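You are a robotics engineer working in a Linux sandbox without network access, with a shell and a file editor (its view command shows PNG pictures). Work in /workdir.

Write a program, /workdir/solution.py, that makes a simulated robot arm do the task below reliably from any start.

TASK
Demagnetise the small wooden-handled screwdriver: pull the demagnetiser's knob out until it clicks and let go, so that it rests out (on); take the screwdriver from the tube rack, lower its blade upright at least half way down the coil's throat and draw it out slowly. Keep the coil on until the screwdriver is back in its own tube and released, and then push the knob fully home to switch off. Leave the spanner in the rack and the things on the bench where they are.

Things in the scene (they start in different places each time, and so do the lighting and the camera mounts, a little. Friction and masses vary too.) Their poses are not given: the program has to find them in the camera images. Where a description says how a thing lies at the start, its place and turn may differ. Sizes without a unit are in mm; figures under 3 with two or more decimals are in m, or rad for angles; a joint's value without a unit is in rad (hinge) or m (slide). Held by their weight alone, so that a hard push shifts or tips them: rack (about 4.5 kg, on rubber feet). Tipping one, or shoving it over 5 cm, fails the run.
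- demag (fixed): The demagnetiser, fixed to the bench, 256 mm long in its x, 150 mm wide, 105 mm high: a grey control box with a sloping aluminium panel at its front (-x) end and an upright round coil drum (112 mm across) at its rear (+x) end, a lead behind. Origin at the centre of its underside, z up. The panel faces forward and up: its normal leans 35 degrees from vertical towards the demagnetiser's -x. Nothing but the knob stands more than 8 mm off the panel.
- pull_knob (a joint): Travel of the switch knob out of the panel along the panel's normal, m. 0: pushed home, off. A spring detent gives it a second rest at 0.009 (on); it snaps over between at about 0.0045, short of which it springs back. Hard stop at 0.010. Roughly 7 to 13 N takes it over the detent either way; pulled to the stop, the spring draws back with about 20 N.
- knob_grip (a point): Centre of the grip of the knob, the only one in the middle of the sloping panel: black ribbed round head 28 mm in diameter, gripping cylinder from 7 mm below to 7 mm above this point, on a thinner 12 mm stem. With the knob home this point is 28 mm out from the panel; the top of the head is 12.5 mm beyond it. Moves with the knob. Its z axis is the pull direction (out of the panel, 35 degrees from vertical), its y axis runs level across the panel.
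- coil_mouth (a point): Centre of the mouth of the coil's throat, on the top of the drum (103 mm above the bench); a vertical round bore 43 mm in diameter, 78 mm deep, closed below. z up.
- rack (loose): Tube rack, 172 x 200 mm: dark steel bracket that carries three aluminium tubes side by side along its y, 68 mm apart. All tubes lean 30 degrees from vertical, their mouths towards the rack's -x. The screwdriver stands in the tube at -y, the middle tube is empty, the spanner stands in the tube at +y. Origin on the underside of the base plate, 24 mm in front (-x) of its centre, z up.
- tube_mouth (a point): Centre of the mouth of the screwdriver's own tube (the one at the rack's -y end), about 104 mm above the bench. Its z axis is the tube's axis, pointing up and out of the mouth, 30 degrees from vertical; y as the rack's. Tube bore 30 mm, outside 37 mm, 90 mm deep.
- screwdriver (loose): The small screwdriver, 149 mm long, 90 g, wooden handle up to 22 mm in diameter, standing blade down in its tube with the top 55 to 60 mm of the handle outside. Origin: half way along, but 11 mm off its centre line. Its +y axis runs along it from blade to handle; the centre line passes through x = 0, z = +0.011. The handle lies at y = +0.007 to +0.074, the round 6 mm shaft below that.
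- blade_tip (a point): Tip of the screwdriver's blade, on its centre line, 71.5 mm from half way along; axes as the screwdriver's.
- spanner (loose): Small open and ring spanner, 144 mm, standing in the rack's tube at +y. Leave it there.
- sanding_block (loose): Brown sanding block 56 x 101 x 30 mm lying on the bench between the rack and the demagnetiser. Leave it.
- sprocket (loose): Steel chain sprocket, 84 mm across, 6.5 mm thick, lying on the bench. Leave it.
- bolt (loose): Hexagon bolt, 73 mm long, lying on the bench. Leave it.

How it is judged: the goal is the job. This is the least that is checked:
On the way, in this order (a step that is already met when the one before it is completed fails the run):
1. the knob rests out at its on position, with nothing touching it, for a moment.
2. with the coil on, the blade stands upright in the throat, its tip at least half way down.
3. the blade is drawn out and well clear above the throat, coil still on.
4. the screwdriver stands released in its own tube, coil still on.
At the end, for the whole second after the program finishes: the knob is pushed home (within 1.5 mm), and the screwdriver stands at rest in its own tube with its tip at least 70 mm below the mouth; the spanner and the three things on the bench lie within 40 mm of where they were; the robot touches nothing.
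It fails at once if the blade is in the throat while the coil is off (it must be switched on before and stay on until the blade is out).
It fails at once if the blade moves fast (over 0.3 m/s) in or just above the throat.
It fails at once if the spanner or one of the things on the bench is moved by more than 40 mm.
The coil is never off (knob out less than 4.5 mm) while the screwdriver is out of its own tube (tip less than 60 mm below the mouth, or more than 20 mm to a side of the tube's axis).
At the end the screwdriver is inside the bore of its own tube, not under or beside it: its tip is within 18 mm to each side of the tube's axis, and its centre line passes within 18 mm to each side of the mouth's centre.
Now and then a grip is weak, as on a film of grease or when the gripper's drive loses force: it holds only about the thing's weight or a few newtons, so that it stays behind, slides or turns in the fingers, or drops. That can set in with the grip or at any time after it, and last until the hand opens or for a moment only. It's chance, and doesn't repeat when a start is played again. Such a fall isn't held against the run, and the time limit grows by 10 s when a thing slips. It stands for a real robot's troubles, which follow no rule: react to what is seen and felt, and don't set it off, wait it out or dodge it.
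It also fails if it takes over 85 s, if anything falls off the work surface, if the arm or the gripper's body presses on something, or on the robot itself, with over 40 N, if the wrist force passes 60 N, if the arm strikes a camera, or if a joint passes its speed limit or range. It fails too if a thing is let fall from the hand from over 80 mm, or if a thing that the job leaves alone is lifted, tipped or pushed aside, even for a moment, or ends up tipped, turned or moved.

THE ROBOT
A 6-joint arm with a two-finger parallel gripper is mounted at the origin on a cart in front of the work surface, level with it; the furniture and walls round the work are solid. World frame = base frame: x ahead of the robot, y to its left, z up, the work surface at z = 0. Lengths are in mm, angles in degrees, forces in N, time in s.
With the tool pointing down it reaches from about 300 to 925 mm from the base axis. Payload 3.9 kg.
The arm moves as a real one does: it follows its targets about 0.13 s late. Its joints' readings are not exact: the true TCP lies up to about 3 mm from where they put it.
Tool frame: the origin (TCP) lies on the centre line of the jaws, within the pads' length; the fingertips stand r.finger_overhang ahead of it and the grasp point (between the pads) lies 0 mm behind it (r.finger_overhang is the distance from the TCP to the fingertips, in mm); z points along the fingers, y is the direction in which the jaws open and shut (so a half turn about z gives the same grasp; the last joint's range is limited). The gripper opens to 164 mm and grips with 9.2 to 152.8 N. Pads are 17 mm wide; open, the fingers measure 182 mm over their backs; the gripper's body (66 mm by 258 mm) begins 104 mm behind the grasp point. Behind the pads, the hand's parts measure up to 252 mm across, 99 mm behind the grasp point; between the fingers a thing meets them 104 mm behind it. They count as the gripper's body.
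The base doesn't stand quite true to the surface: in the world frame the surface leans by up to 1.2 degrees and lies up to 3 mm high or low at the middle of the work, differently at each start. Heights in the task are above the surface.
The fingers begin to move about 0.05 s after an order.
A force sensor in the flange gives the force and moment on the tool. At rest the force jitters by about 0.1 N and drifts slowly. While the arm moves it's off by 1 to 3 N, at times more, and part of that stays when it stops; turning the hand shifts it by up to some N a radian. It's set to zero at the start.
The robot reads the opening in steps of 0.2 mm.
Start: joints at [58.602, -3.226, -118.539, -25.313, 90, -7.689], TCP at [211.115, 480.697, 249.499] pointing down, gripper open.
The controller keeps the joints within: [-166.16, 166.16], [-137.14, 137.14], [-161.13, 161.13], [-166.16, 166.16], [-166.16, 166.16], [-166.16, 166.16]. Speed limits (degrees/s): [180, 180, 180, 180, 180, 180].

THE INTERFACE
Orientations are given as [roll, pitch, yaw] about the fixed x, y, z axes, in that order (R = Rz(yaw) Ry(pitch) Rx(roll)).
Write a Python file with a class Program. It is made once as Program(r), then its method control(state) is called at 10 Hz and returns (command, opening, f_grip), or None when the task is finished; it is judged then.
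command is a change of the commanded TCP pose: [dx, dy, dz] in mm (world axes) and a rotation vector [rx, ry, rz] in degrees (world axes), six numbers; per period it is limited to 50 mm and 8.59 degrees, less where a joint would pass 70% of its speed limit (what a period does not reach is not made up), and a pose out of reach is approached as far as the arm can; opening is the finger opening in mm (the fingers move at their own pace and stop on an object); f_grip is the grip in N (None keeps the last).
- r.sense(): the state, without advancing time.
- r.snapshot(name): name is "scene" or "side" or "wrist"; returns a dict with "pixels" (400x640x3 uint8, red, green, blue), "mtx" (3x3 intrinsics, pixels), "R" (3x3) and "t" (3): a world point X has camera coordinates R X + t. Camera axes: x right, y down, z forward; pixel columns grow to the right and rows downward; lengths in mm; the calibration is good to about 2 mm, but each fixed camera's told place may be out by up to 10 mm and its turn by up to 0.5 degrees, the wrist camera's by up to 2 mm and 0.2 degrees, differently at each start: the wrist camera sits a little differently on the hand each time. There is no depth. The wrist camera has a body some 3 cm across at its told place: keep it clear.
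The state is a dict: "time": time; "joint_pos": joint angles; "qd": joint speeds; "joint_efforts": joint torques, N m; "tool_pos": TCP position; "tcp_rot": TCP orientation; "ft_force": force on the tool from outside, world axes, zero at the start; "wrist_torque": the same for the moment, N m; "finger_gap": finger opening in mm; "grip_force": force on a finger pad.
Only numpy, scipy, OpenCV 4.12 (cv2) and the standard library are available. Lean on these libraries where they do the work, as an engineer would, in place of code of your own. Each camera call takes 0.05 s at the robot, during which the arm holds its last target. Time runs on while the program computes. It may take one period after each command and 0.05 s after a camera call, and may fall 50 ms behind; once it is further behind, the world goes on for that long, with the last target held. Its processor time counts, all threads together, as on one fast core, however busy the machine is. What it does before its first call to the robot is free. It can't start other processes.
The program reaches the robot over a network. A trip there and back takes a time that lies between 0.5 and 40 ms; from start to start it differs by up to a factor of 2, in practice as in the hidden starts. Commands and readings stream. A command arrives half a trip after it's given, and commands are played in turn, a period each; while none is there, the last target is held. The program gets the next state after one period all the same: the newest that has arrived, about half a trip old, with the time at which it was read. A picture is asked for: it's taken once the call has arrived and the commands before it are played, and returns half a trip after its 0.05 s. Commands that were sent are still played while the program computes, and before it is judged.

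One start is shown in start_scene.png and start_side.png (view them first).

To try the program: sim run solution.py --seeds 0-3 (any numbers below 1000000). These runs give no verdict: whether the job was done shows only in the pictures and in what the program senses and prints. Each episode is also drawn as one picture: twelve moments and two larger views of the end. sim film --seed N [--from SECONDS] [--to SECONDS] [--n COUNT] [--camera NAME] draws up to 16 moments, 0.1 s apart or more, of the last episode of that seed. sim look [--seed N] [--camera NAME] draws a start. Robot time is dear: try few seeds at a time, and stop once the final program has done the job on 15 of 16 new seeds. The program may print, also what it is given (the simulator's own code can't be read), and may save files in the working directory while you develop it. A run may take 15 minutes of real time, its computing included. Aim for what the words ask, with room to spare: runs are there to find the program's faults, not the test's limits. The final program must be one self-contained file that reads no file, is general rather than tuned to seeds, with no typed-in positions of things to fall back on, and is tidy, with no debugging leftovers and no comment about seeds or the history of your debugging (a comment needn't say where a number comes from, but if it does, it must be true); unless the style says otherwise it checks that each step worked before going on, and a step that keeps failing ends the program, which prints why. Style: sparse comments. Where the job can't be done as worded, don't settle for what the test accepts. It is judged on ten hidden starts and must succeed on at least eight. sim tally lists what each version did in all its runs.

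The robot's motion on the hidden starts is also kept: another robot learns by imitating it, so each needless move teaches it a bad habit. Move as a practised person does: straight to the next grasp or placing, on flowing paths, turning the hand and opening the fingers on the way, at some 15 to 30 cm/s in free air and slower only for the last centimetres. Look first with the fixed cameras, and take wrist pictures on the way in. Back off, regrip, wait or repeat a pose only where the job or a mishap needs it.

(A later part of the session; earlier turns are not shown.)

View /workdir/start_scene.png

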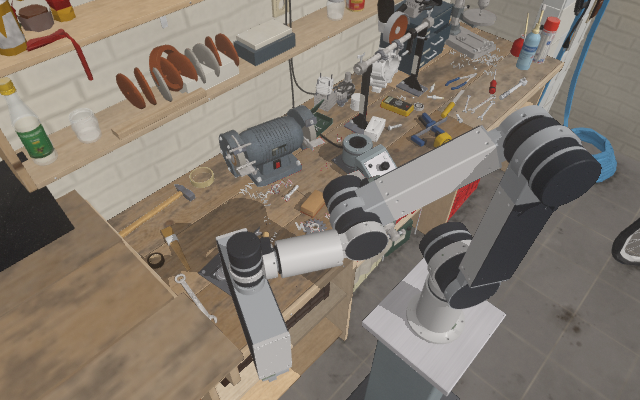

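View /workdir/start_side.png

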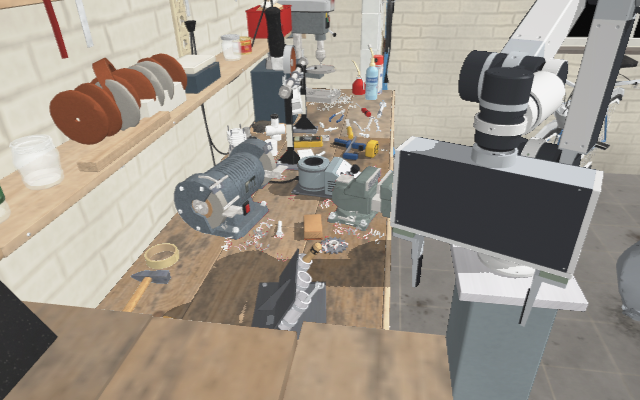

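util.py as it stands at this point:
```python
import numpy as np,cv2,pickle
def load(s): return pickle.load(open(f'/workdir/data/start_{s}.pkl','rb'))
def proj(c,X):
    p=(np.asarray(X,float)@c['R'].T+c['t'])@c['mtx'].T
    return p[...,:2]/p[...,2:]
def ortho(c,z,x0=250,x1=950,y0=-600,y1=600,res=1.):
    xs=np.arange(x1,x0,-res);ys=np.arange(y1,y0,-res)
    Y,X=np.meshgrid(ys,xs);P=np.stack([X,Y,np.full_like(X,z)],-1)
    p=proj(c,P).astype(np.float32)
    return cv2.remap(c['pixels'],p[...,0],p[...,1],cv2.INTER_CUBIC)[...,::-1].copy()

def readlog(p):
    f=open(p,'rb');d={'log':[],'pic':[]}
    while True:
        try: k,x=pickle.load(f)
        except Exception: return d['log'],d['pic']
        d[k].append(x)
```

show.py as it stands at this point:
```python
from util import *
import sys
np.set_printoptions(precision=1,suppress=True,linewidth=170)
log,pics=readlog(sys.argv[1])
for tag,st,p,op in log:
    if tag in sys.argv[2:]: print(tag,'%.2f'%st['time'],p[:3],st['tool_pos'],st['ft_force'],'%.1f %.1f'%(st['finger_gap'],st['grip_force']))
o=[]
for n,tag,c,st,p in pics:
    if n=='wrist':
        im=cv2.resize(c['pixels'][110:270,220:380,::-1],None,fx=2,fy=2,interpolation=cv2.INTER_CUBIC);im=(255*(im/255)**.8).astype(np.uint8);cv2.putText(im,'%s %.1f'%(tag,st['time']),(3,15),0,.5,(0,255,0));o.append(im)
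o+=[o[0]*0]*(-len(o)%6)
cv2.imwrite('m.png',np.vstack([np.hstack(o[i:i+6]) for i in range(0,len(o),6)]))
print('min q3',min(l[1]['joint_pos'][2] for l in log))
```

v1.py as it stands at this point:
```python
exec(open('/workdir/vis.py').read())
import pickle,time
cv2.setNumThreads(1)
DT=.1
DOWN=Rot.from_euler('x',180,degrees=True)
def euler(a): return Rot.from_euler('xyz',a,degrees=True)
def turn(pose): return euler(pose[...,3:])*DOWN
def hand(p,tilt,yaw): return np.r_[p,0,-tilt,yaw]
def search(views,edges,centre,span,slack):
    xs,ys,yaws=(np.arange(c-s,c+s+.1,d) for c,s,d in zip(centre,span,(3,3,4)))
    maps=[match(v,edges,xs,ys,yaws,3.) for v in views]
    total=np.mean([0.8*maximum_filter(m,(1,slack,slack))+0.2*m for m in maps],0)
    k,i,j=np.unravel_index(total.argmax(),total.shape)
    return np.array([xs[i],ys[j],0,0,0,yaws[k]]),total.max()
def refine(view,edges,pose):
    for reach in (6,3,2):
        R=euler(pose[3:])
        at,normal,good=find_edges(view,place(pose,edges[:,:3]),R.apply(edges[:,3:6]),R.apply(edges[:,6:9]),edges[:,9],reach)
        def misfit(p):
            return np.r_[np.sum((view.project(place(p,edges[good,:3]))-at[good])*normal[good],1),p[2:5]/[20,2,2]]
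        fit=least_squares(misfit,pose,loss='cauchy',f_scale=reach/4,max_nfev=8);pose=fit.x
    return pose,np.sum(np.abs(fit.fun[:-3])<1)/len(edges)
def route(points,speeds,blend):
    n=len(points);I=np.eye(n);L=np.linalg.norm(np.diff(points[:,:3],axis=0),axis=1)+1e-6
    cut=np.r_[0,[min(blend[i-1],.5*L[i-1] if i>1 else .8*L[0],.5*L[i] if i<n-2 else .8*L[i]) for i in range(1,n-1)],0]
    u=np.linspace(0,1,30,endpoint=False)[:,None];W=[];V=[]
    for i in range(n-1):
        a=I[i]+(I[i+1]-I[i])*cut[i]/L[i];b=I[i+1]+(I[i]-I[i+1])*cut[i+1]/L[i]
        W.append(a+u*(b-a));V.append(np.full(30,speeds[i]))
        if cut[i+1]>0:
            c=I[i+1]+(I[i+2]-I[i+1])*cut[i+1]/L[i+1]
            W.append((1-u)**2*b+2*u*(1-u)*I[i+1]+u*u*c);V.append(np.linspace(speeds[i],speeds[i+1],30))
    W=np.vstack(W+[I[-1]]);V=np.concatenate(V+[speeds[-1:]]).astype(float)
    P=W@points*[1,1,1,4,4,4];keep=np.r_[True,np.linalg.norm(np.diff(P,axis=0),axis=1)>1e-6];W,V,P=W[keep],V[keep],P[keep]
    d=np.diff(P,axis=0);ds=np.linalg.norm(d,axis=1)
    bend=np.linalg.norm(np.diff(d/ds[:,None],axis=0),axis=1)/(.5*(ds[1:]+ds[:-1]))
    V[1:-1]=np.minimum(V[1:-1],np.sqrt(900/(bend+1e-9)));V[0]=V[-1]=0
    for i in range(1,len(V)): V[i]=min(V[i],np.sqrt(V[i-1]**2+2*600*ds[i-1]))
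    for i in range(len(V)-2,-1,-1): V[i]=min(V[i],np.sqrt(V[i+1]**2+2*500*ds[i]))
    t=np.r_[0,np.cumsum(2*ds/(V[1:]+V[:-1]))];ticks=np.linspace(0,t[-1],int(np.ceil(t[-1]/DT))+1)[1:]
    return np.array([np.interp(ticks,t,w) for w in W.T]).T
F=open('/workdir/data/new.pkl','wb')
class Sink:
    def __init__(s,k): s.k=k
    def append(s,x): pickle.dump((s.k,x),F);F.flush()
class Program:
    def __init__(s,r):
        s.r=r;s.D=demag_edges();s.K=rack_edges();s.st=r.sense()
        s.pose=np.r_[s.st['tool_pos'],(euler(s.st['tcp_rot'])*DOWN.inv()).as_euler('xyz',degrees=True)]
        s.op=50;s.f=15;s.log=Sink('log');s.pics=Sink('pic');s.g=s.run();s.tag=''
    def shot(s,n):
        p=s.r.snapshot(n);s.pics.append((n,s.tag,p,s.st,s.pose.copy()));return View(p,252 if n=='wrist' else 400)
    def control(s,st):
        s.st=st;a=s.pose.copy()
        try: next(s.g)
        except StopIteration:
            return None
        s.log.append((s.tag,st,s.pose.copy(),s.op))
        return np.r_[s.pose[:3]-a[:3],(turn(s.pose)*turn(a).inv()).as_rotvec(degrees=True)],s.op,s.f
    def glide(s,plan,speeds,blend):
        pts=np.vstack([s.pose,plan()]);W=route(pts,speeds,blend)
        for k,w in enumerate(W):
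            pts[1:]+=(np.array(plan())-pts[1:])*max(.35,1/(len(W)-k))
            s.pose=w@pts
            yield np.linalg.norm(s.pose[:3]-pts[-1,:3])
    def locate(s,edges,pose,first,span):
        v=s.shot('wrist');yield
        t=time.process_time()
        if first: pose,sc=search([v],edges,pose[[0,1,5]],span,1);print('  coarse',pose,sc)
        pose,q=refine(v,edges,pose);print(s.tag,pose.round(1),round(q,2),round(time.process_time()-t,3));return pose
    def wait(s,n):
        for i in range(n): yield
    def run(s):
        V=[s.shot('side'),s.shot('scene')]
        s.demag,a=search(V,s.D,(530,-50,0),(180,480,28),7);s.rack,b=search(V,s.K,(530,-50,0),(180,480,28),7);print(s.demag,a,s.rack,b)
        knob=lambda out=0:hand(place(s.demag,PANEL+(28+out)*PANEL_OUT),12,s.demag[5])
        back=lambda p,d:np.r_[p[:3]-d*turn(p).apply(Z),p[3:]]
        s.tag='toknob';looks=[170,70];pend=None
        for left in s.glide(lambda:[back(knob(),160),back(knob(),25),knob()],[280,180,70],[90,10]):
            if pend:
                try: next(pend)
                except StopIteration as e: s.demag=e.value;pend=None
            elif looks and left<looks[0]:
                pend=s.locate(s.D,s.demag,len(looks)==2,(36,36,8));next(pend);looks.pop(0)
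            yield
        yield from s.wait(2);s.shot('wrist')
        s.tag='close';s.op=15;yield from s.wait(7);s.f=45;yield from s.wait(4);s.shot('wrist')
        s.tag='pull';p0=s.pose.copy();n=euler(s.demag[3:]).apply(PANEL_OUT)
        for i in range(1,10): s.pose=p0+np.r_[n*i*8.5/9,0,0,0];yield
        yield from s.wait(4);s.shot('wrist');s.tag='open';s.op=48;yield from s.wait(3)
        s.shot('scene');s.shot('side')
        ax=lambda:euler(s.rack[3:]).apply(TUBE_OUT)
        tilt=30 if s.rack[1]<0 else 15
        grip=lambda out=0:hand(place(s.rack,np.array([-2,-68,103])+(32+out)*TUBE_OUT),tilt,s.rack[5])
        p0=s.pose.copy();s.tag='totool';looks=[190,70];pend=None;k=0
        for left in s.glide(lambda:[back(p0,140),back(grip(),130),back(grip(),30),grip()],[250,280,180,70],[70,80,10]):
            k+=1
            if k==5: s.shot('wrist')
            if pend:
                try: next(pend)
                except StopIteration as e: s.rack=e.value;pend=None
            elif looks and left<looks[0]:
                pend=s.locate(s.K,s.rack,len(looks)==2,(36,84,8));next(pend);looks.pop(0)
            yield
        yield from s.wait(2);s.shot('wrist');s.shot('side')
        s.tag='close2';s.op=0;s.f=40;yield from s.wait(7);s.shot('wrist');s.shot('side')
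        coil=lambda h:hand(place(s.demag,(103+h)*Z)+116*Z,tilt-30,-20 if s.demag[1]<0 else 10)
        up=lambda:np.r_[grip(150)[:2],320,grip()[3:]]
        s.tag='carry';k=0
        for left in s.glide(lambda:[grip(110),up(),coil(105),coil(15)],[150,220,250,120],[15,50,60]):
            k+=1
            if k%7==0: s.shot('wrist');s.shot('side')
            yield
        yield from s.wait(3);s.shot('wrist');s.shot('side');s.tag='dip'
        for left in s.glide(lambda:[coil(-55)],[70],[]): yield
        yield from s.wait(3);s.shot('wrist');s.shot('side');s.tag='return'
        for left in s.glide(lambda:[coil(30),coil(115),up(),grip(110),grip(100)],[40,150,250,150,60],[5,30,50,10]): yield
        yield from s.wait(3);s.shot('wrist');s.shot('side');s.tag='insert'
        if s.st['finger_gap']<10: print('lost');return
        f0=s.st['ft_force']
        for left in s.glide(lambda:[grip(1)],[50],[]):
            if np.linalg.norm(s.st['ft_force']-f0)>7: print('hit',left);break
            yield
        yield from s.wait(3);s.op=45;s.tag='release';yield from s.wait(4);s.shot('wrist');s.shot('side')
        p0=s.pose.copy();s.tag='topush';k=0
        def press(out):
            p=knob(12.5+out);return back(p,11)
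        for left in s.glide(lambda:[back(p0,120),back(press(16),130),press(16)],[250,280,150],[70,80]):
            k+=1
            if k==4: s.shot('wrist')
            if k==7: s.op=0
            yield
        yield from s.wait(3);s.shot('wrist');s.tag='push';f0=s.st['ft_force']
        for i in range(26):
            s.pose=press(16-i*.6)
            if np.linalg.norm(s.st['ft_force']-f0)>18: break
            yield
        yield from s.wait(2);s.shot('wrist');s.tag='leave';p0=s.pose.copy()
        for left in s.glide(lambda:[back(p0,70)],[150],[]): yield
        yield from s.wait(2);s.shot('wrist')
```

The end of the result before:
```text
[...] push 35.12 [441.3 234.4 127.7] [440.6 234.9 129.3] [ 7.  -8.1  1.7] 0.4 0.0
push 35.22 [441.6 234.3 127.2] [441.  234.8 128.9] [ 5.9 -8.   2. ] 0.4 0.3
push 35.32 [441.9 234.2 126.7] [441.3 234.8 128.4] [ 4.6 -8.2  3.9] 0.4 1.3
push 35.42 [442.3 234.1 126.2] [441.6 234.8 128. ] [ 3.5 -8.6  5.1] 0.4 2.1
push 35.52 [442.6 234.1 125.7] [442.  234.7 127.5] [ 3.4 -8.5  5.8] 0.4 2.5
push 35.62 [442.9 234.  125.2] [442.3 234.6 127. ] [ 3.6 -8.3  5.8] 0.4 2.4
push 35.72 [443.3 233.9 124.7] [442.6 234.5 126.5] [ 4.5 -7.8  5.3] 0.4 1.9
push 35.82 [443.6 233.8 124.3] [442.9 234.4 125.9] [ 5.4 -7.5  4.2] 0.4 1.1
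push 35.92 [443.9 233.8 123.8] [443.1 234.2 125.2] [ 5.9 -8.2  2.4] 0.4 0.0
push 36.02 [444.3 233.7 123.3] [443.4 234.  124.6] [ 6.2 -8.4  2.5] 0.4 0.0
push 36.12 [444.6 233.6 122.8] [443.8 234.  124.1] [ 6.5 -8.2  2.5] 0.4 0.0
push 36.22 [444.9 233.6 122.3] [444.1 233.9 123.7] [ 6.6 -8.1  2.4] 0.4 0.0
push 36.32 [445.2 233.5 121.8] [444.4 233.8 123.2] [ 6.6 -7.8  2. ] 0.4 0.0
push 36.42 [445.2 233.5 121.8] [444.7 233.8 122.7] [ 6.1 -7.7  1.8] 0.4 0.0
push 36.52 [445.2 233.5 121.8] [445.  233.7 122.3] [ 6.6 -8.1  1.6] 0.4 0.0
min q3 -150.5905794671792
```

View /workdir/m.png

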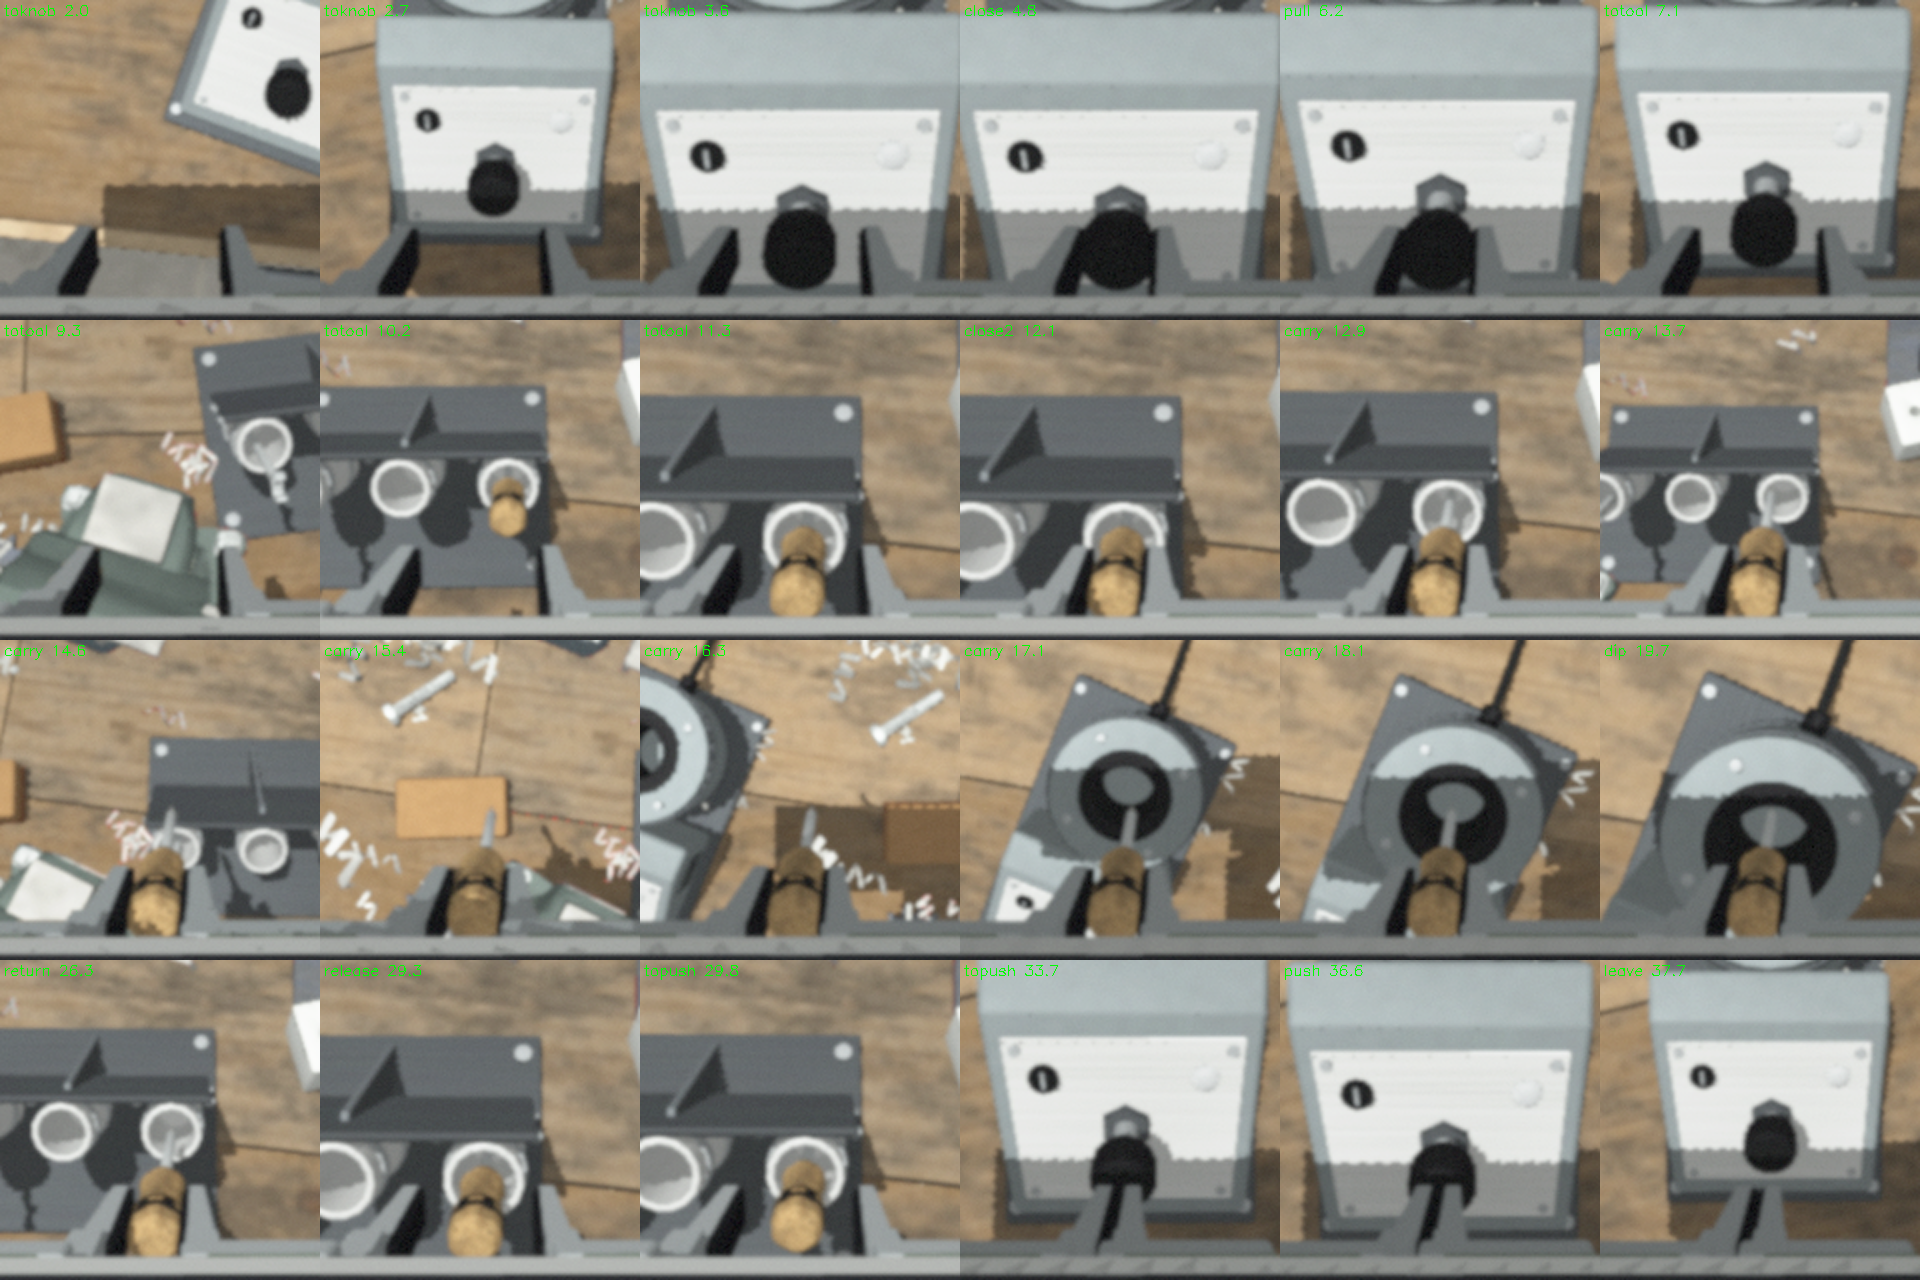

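```bash
cd /workdir; python3 -c "
from util import *
log,pics=readlog('data/r0.pkl')
o=[];o2=[]
for n,tag,c,st,p in pics:
    if n=='side' and tag in('carry','return','close2','totool') :
        u=proj(c,st['tool_pos']+[0,0,-40]);M=np.array([[6,0,190-6*u[0]],[0,6,300-6*u[1]]]);o.append(cv2.warpAffine(c['pixels'][...,::-1].copy(),M,(380,600),flags=cv2.INTER_CUBIC))
    if n=='wrist' and tag in('carry','return','close2','totool') :
        o2.append(cv2.resize(c['pixels'][180:262,275:323,::-1],(380,650),interpolation=cv2.INTER_CUBIC))
print(len(o),len(o2))
cv2.imwrite('m.png',np.vstack([np.hstack([o[i] for i in (1,5,6,7,8)]),np.hstack([o2[i] for i in (2,3,8,11,12)])]))"
```

View /workdir/m.png

```text
10 13
```

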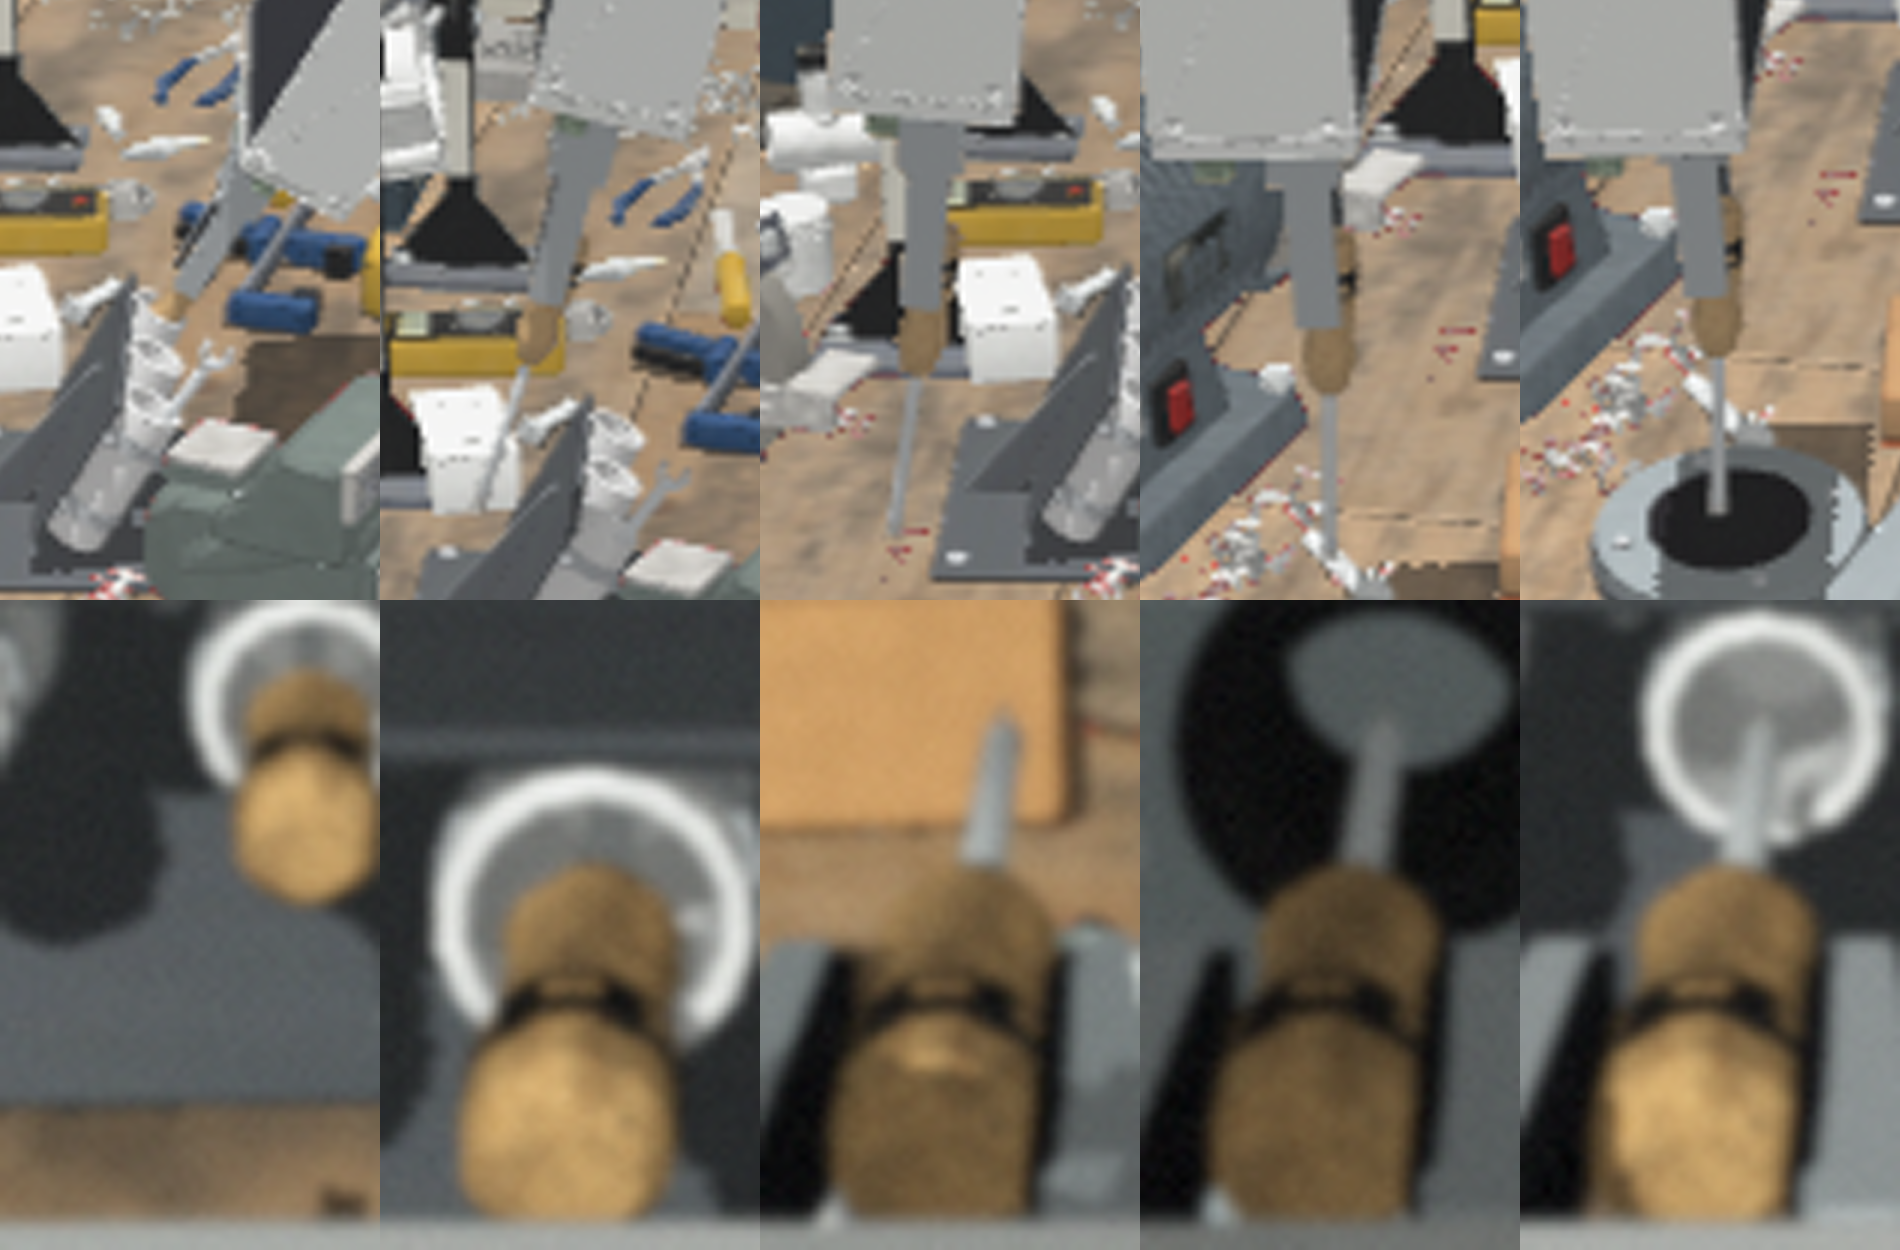

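```bash
cd /workdir; sed -i "s/s.op=0;s.f=40/s.op=0;s.f=20/; s/(530,-50,0),(180,480,28)/(510,-70,0),(160,450,24)/g" v1.py; for s in 1 2 3 4 5 8; do sim run v1.py --seeds $s; mv data/new.pkl data/r$s.pkl; done
cat > gaps.py <<'E'
from util import *
import sys
np.set_printoptions(precision=1,suppress=True,linewidth=190)
for f in sys.argv[1:]:
    log,pics=readlog(f);print(f,'min q3 %.0f'%min(l[1]['joint_pos'][2] for l in log));last=None;s=''
    for tag,st,p,op in log:
        k=(round(st['finger_gap'],1),round(st['grip_force']))
        if k!=last and tag in('close2','carry','dip','return','insert','pull'): s+=' %s@%.1f:%s/%s'%(tag,st['time'],*k)
        last=k
    print(s)
    for t in('pull','push'):
        f0=[l[1]['ft_force'] for l in log if l[0]==('close' if t=='pull' else t)]
        if f0: print(t,np.array([(l[1]['ft_force']-f0[0])@[-.57,0,.82] for l in log if l[0]==t]))
    F=[l[1]['ft_force'] for l in log if l[0]=='close'];print('close',F[-1]-F[0])
E
python3 gaps.py data/r[1-8].pkl
```

```text
seed 1: ran (36.31 s, 0.18 s of it while the program computed)
  peaks (forces smoothed over 0.04 s; joint_speed as a share of its limit): {'wrist_N': 39.92, 'joint_speed': 0.31}
  printed:
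    [ 578. -328.    0.    0.    0.   12.] 0.53411686 [521. 191.   0.   0.   0.  -4.] 0.5172411
      coarse [ 578. -337.    0.    0.    0.   12.] 0.8985811
    toknob [ 5.772e+02 -3.343e+02  3.200e+00  3.000e-01  1.100e+00  1.270e+01] 0.93 0.026
    toknob [ 5.777e+02 -3.344e+02  3.400e+00  1.000e-01  1.100e+00  1.260e+01] 0.91 0.009
      coarse [524. 197.   0.   0.   0.  -4.] 0.74460214
    totool [ 5.233e+02  1.964e+02  2.400e+00  1.000e-01  6.000e-01 -2.900e+00] 0.91 0.016
    totool [ 5.221e+02  1.972e+02  1.200e+00  3.000e-01  7.000e-01 -2.800e+00] 0.88 0.01
    hit 78.30000000000003
seed 1 drawn, picture: /workdir/pics/film_28_1.png
1 run
seed 2: ran (40.43 s, 0.22 s of it while the program computed)
  peaks (forces smoothed over 0.04 s; joint_speed as a share of its limit): {'wrist_N': 21.53, 'joint_speed': 0.34}
  printed:
    [584. 212.   0.   0.   0. -12.] 0.6652291 [ 434. -400.    0.    0.    0.  -12.] 0.22795501
      coarse [578. 197.   0.   0.   0. -12.] 0.9391316
    toknob [576.1 198.7   4.1   1.    0.7 -12.5] 0.93 0.019
    toknob [ 5.773e+02  2.009e+02  4.300e+00  1.200e+00  3.000e-01 -1.230e+01] 0.91 0.008
      coarse [ 419. -442.    0.    0.    0.  -12.] 0.7643291
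    totool [ 421.3 -443.3   -5.6    0.9   -0.6  -13.2] 0.89 0.018
    totool [ 422.6 -442.8   -5.6    0.6   -0.5  -13.3] 0.85 0.008
seed 2 drawn, picture: /workdir/pics/film_29_2.png
1 run
seed 3: ran (40.06 s, 0.19 s of it while the program computed)
  peaks (forces smoothed over 0.04 s; joint_speed as a share of its limit): {'wrist_N': 11.19, 'joint_speed': 0.45}
  printed:
    [ 569. -355.    0.    0.    0.    0.] 0.5157417 [395. 245.   0.   0.   0.  -8.] 0.3585592
      coarse [ 569. -349.    0.    0.    0.    0.] 0.907237
    toknob [ 5.690e+02 -3.465e+02  0.000e+00  3.000e-01 -7.000e-01  2.000e+00] 0.92 0.016
    toknob [ 5.694e+02 -3.463e+02  3.000e-01  3.000e-01 -8.000e-01  2.000e+00] 0.9 0.01
      coarse [395. 248.   0.   0.   0. -12.] 0.6773336
    totool [ 3.969e+02  2.498e+02 -2.000e-01  8.000e-01 -1.500e+00 -1.010e+01] 0.88 0.018
    totool [395.1 250.4  -1.9   0.9  -1.3 -10.1] 0.86 0.01
seed 3 drawn, picture: /workdir/pics/film_30_3.png
1 run
seed 4: ran (40.01 s, 0.22 s of it while the program computed)
  peaks (forces smoothed over 0.04 s; joint_speed as a share of its limit): {'wrist_N': 28.41, 'joint_speed': 0.29}
  printed:
    [620. 224.   0.   0.   0. -12.] 0.6694952 [ 464. -379.    0.    0.    0.   -8.] 0.3705685
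      coarse [623. 224.   0.   0.   0. -12.] 0.91717565
    toknob [ 6.188e+02  2.247e+02  1.100e+00 -2.000e-01  1.400e+00 -1.230e+01] 0.91 0.02
    toknob [ 6.197e+02  2.252e+02  1.800e+00  1.000e-01  1.200e+00 -1.230e+01] 0.86 0.01
      coarse [ 467. -379.    0.    0.    0.  -12.] 0.7563675
    totool [ 4.661e+02 -3.791e+02  4.400e+00 -1.000e-01  2.000e-01 -9.600e+00] 0.9 0.016
    totool [ 4.666e+02 -3.788e+02  5.100e+00 -4.000e-01  3.000e-01 -9.500e+00] 0.83 0.01
seed 4 drawn, picture: /workdir/pics/film_31_4.png
1 run
seed 5: ran (37.79 s, 0.18 s of it while the program computed)
  peaks (forces smoothed over 0.04 s; joint_speed as a share of its limit): {'wrist_N': 33.06, 'joint_speed': 0.3}
  printed:
    [ 569. -352.    0.    0.    0.   -4.] 0.5961903 [587. 149.   0.   0.   0. -12.] 0.6739732
      coarse [ 569. -364.    0.    0.    0.   -8.] 0.9425489
    toknob [ 567.6 -359.5   -3.1    0.8    0.9   -6.7] 0.93 0.016
    toknob [ 5.689e+02 -3.594e+02 -3.200e+00  9.000e-01  5.000e-01 -6.600e+00] 0.92 0.01
      coarse [593. 155.   0.   0.   0. -12.] 0.69330955
    totool [ 5.914e+02  1.539e+02  3.500e+00  1.100e+00 -1.000e-01 -1.360e+01] 0.88 0.018
    totool [588.9 153.9   3.2   1.3   0.  -13.5] 0.88 0.008
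seed 5 drawn, picture: /workdir/pics/film_32_5.png
1 run
seed 8: ran (41.19 s, 0.23 s of it while the program computed)
  peaks (forces smoothed over 0.04 s; joint_speed as a share of its limit): {'wrist_N': 14.45, 'joint_speed': 0.32}
  printed:
    [581. 278.   0.   0.   0.   8.] 0.4931759 [ 470. -460.    0.    0.    0.   -4.] 0.31877995
      coarse [584. 296.   0.   0.   0.   8.] 0.94783926
    toknob [581.4 296.6   0.7  -0.    1.7   7.6] 0.87 0.021
    toknob [5.824e+02 2.994e+02 5.000e-01 4.000e-01 1.000e+00 7.800e+00] 0.92 0.013
      coarse [ 464. -439.    0.    0.    0.   -4.] 0.8466968
    totool [ 464.8 -439.     0.7    0.    -0.    -4.1] 0.86 0.016
    totool [ 4.658e+02 -4.374e+02  9.000e-01 -3.000e-01  1.000e-01 -4.100e+00] 0.8 0.011
seed 8 drawn, picture: /workdir/pics/film_33_8.png
1 run
data/r1.pkl min q3 -145
 close2@12.4:46.2/0 close2@12.5:34.3/0 close2@12.6:20.4/21 close2@12.7:20.4/20 carry@13.8:20.2/20 insert@26.5:20.4/20 insert@26.6:20.2/20
pull [-6.4 -6.3 -7.7 -7.8 -7.7 -5.2 -2.6  0.2  2.4  2.1 -0.2 -2.2 -2.5]
push [0.  0.2 0.3 0.3 0.3 0.4 0.3 0.1 0.8 0.4 0.3 0.6 0.6 0.1 2.8 4.5 5.7 6.2 4.7 3.8 1.2 0.6 0.3 0.5 0.5 0.8 0.1 0. ]
close [  4.8 -12.   -4.5]
data/r2.pkl min q3 -155
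 close2@11.6:46.9/0 close2@11.7:35.4/0 close2@11.8:20.8/1 close2@11.9:20.4/20
pull [14.9 14.7 -1.1 -4.9 -6.5 -5.1 -2.5  0.4  2.8  4.9  4.7  3.8  3.5]
push [ 0.  -0.2 -0.   0.  -0.1 -0.4 -0.3 -0.3 -0.5 -0.3 -0.3  0.8  3.3  4.8  5.   4.9  3.3  1.3 -0.1 -0.2 -0.1 -0.3  0.1 -0.   0.1  0.1  3.5 15.7]
close [-9.  -5.3 11.7]
data/r3.pkl min q3 -159
 close2@12.8:47.5/0 close2@12.8:36.5/0 close2@12.9:22.1/0 close2@13.1:20.2/20
pull [-2.4 -2.4 -3.2 -5.4 -6.1 -4.7 -2.3  0.1  2.7  4.1  3.5  2.1  2.2]
push [ 0.  -0.2 -0.1  0.  -0.2  0.   0.2  0.3  0.3 -0.1  0.3  0.1  0.1  0.9  3.2  4.5  5.5  5.2  4.1  2.3  0.1  0.4  0.2  0.3 -0.1  0.3  0.5 -0. ]
close [ 2.2 -5.5 -1.4]
data/r4.pkl min q3 -153
 close2@11.7:46.9/0 close2@11.8:35.4/0 close2@11.9:20.8/1 close2@12.0:20.4/20
pull [26.  25.2  1.1 -3.5 -5.2 -4.8 -3.3 -0.7  2.2  4.9  5.5  5.6  5.1]
push [ 0.   0.4  0.6  0.4  0.6  0.3  0.   0.3  0.4  0.3  0.6  3.2  4.8  5.2  5.2  3.9  2.4  0.3  0.   0.4 -0.   0.3  0.2 -0.1 -0.4  0.5 10.8 22.2]
close [-16.5 -11.1  20.3]
data/r5.pkl min q3 -144
 close2@12.4:46.9/0 close2@12.5:35.4/0 close2@12.6:20.8/0 close2@12.7:20.4/20
pull [-0.5 -0.8 -2.5 -5.  -6.3 -5.4 -3.1 -0.2  2.   3.9  3.7  2.4  2.2]
push [ 0.   0.2 -0.2 -0.1 -0.5  0.2 -0.2 -0.5 -0.4 -0.1  1.5  3.5  4.6  4.9  3.8  3.5  1.2  0.2  0.1 -0.2 -0.1  0.2  0.1  0.1 -0.1  3.7 14.8 25.9]
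close [ 2.5 -3.7  0.5]
data/r8.pkl min q3 -153
 close2@11.7:46.2/0 close2@11.8:34.3/0 close2@11.9:20.4/20
pull [11.4 11.4 -2.  -5.4 -6.3 -5.8 -3.6 -1.1  1.8  3.2  3.5  2.8  2.9]
push [ 0.   0.1  0.3 -0.1  0.1  0.1 -0.2 -0.2  0.2  0.3  0.7  0.2  0.6  2.5  4.   4.6  4.9  3.8  2.2  0.3 -0.   0.1 -0.2  0.1  0.2  0.2 -0.3  0.8]
close [-6.7 -8.1  9.3]
```

```bash
cd /workdir; python3 -c "
from util import *
rows=[]
for s in (1,2,3,4,5,8):
    log,pics=readlog(f'data/r{s}.pkl');W=[p for p in pics if p[0]=='wrist']
    g=lambda t,i:[p for p in W if p[1]==t][i]
    o=[]
    for p in (g('totool',-2),g('totool',-1),g('close2',0),g('carry',0),g('carry',1),g('carry',3),g('carry',-2),g('carry',-1),g('return',0),g('release',0),g('topush',0),g('leave',0)):
        im=cv2.resize(p[2]['pixels'][150:262,274:328,::-1],None,fx=3,fy=3,interpolation=cv2.INTER_CUBIC);cv2.putText(im,'%d %s'%(s,p[1]),(3,15),0,.5,(0,255,0));o.append(im)
    rows.append(np.hstack(o))
cv2.imwrite('m.png',np.vstack(rows))"; python3 show.py data/r1.pkl insert >/tmp/o; cp m.png m2.png; head -12 /tmp/o;  python3 -c "
from util import *
rows=[]
for s in (1,2,3,4,5,8):
    log,pics=readlog(f'data/r{s}.pkl');W=[p for p in pics if p[0]=='wrist']
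    g=lambda t,i:[p for p in W if p[1]==t][i]
    o=[]
    for p in (g('totool',-2),g('totool',-1),g('close2',0),g('carry',0),g('carry',1),g('carry',3),g('carry',-2),g('carry',-1),g('return',0),g('release',0),g('topush',0),g('leave',0)):
        im=cv2.resize(p[2]['pixels'][150:262,274:328,::-1],None,fx=3,fy=3,interpolation=cv2.INTER_CUBIC);cv2.putText(im,'%d %s'%(s,p[1]),(3,15),0,.5,(0,255,0));o.append(im)
    rows.append(np.hstack(o))
cv2.imwrite('m.png',np.vstack(rows))"
```

View /workdir/m.png

```text
insert 25.85 [454.5 131.5 216.9] [453.7 132.3 220.3] [-6.6  0.5 -1.4] 20.2 20.0
insert 26.09 [456.4 131.4 213.5] [453.7 132.  219.6] [-7.  -0.1 -0.9] 20.2 20.0
insert 26.19 [458.8 131.3 209.3] [454.6 131.9 218.1] [-7.5  0.3 -1.3] 20.2 20.0
insert 26.29 [461.1 131.2 205.1] [456.2 131.8 215.2] [-7.  -0.1 -1.3] 20.2 20.0
insert 26.39 [463.5 131.1 200.9] [459.3 131.9 212.9] [-21.3   0.1  27. ] 20.2 20.1
insert 26.49 [463.5 131.1 200.9] [463.8 132.3 212.1] [-22.2   0.4  33.5] 20.4 20.1
insert 26.59 [463.5 131.1 200.9] [466.  132.2 208.6] [-22.    0.9  32.3] 20.2 20.1
min q3 -145.46950122366374
```

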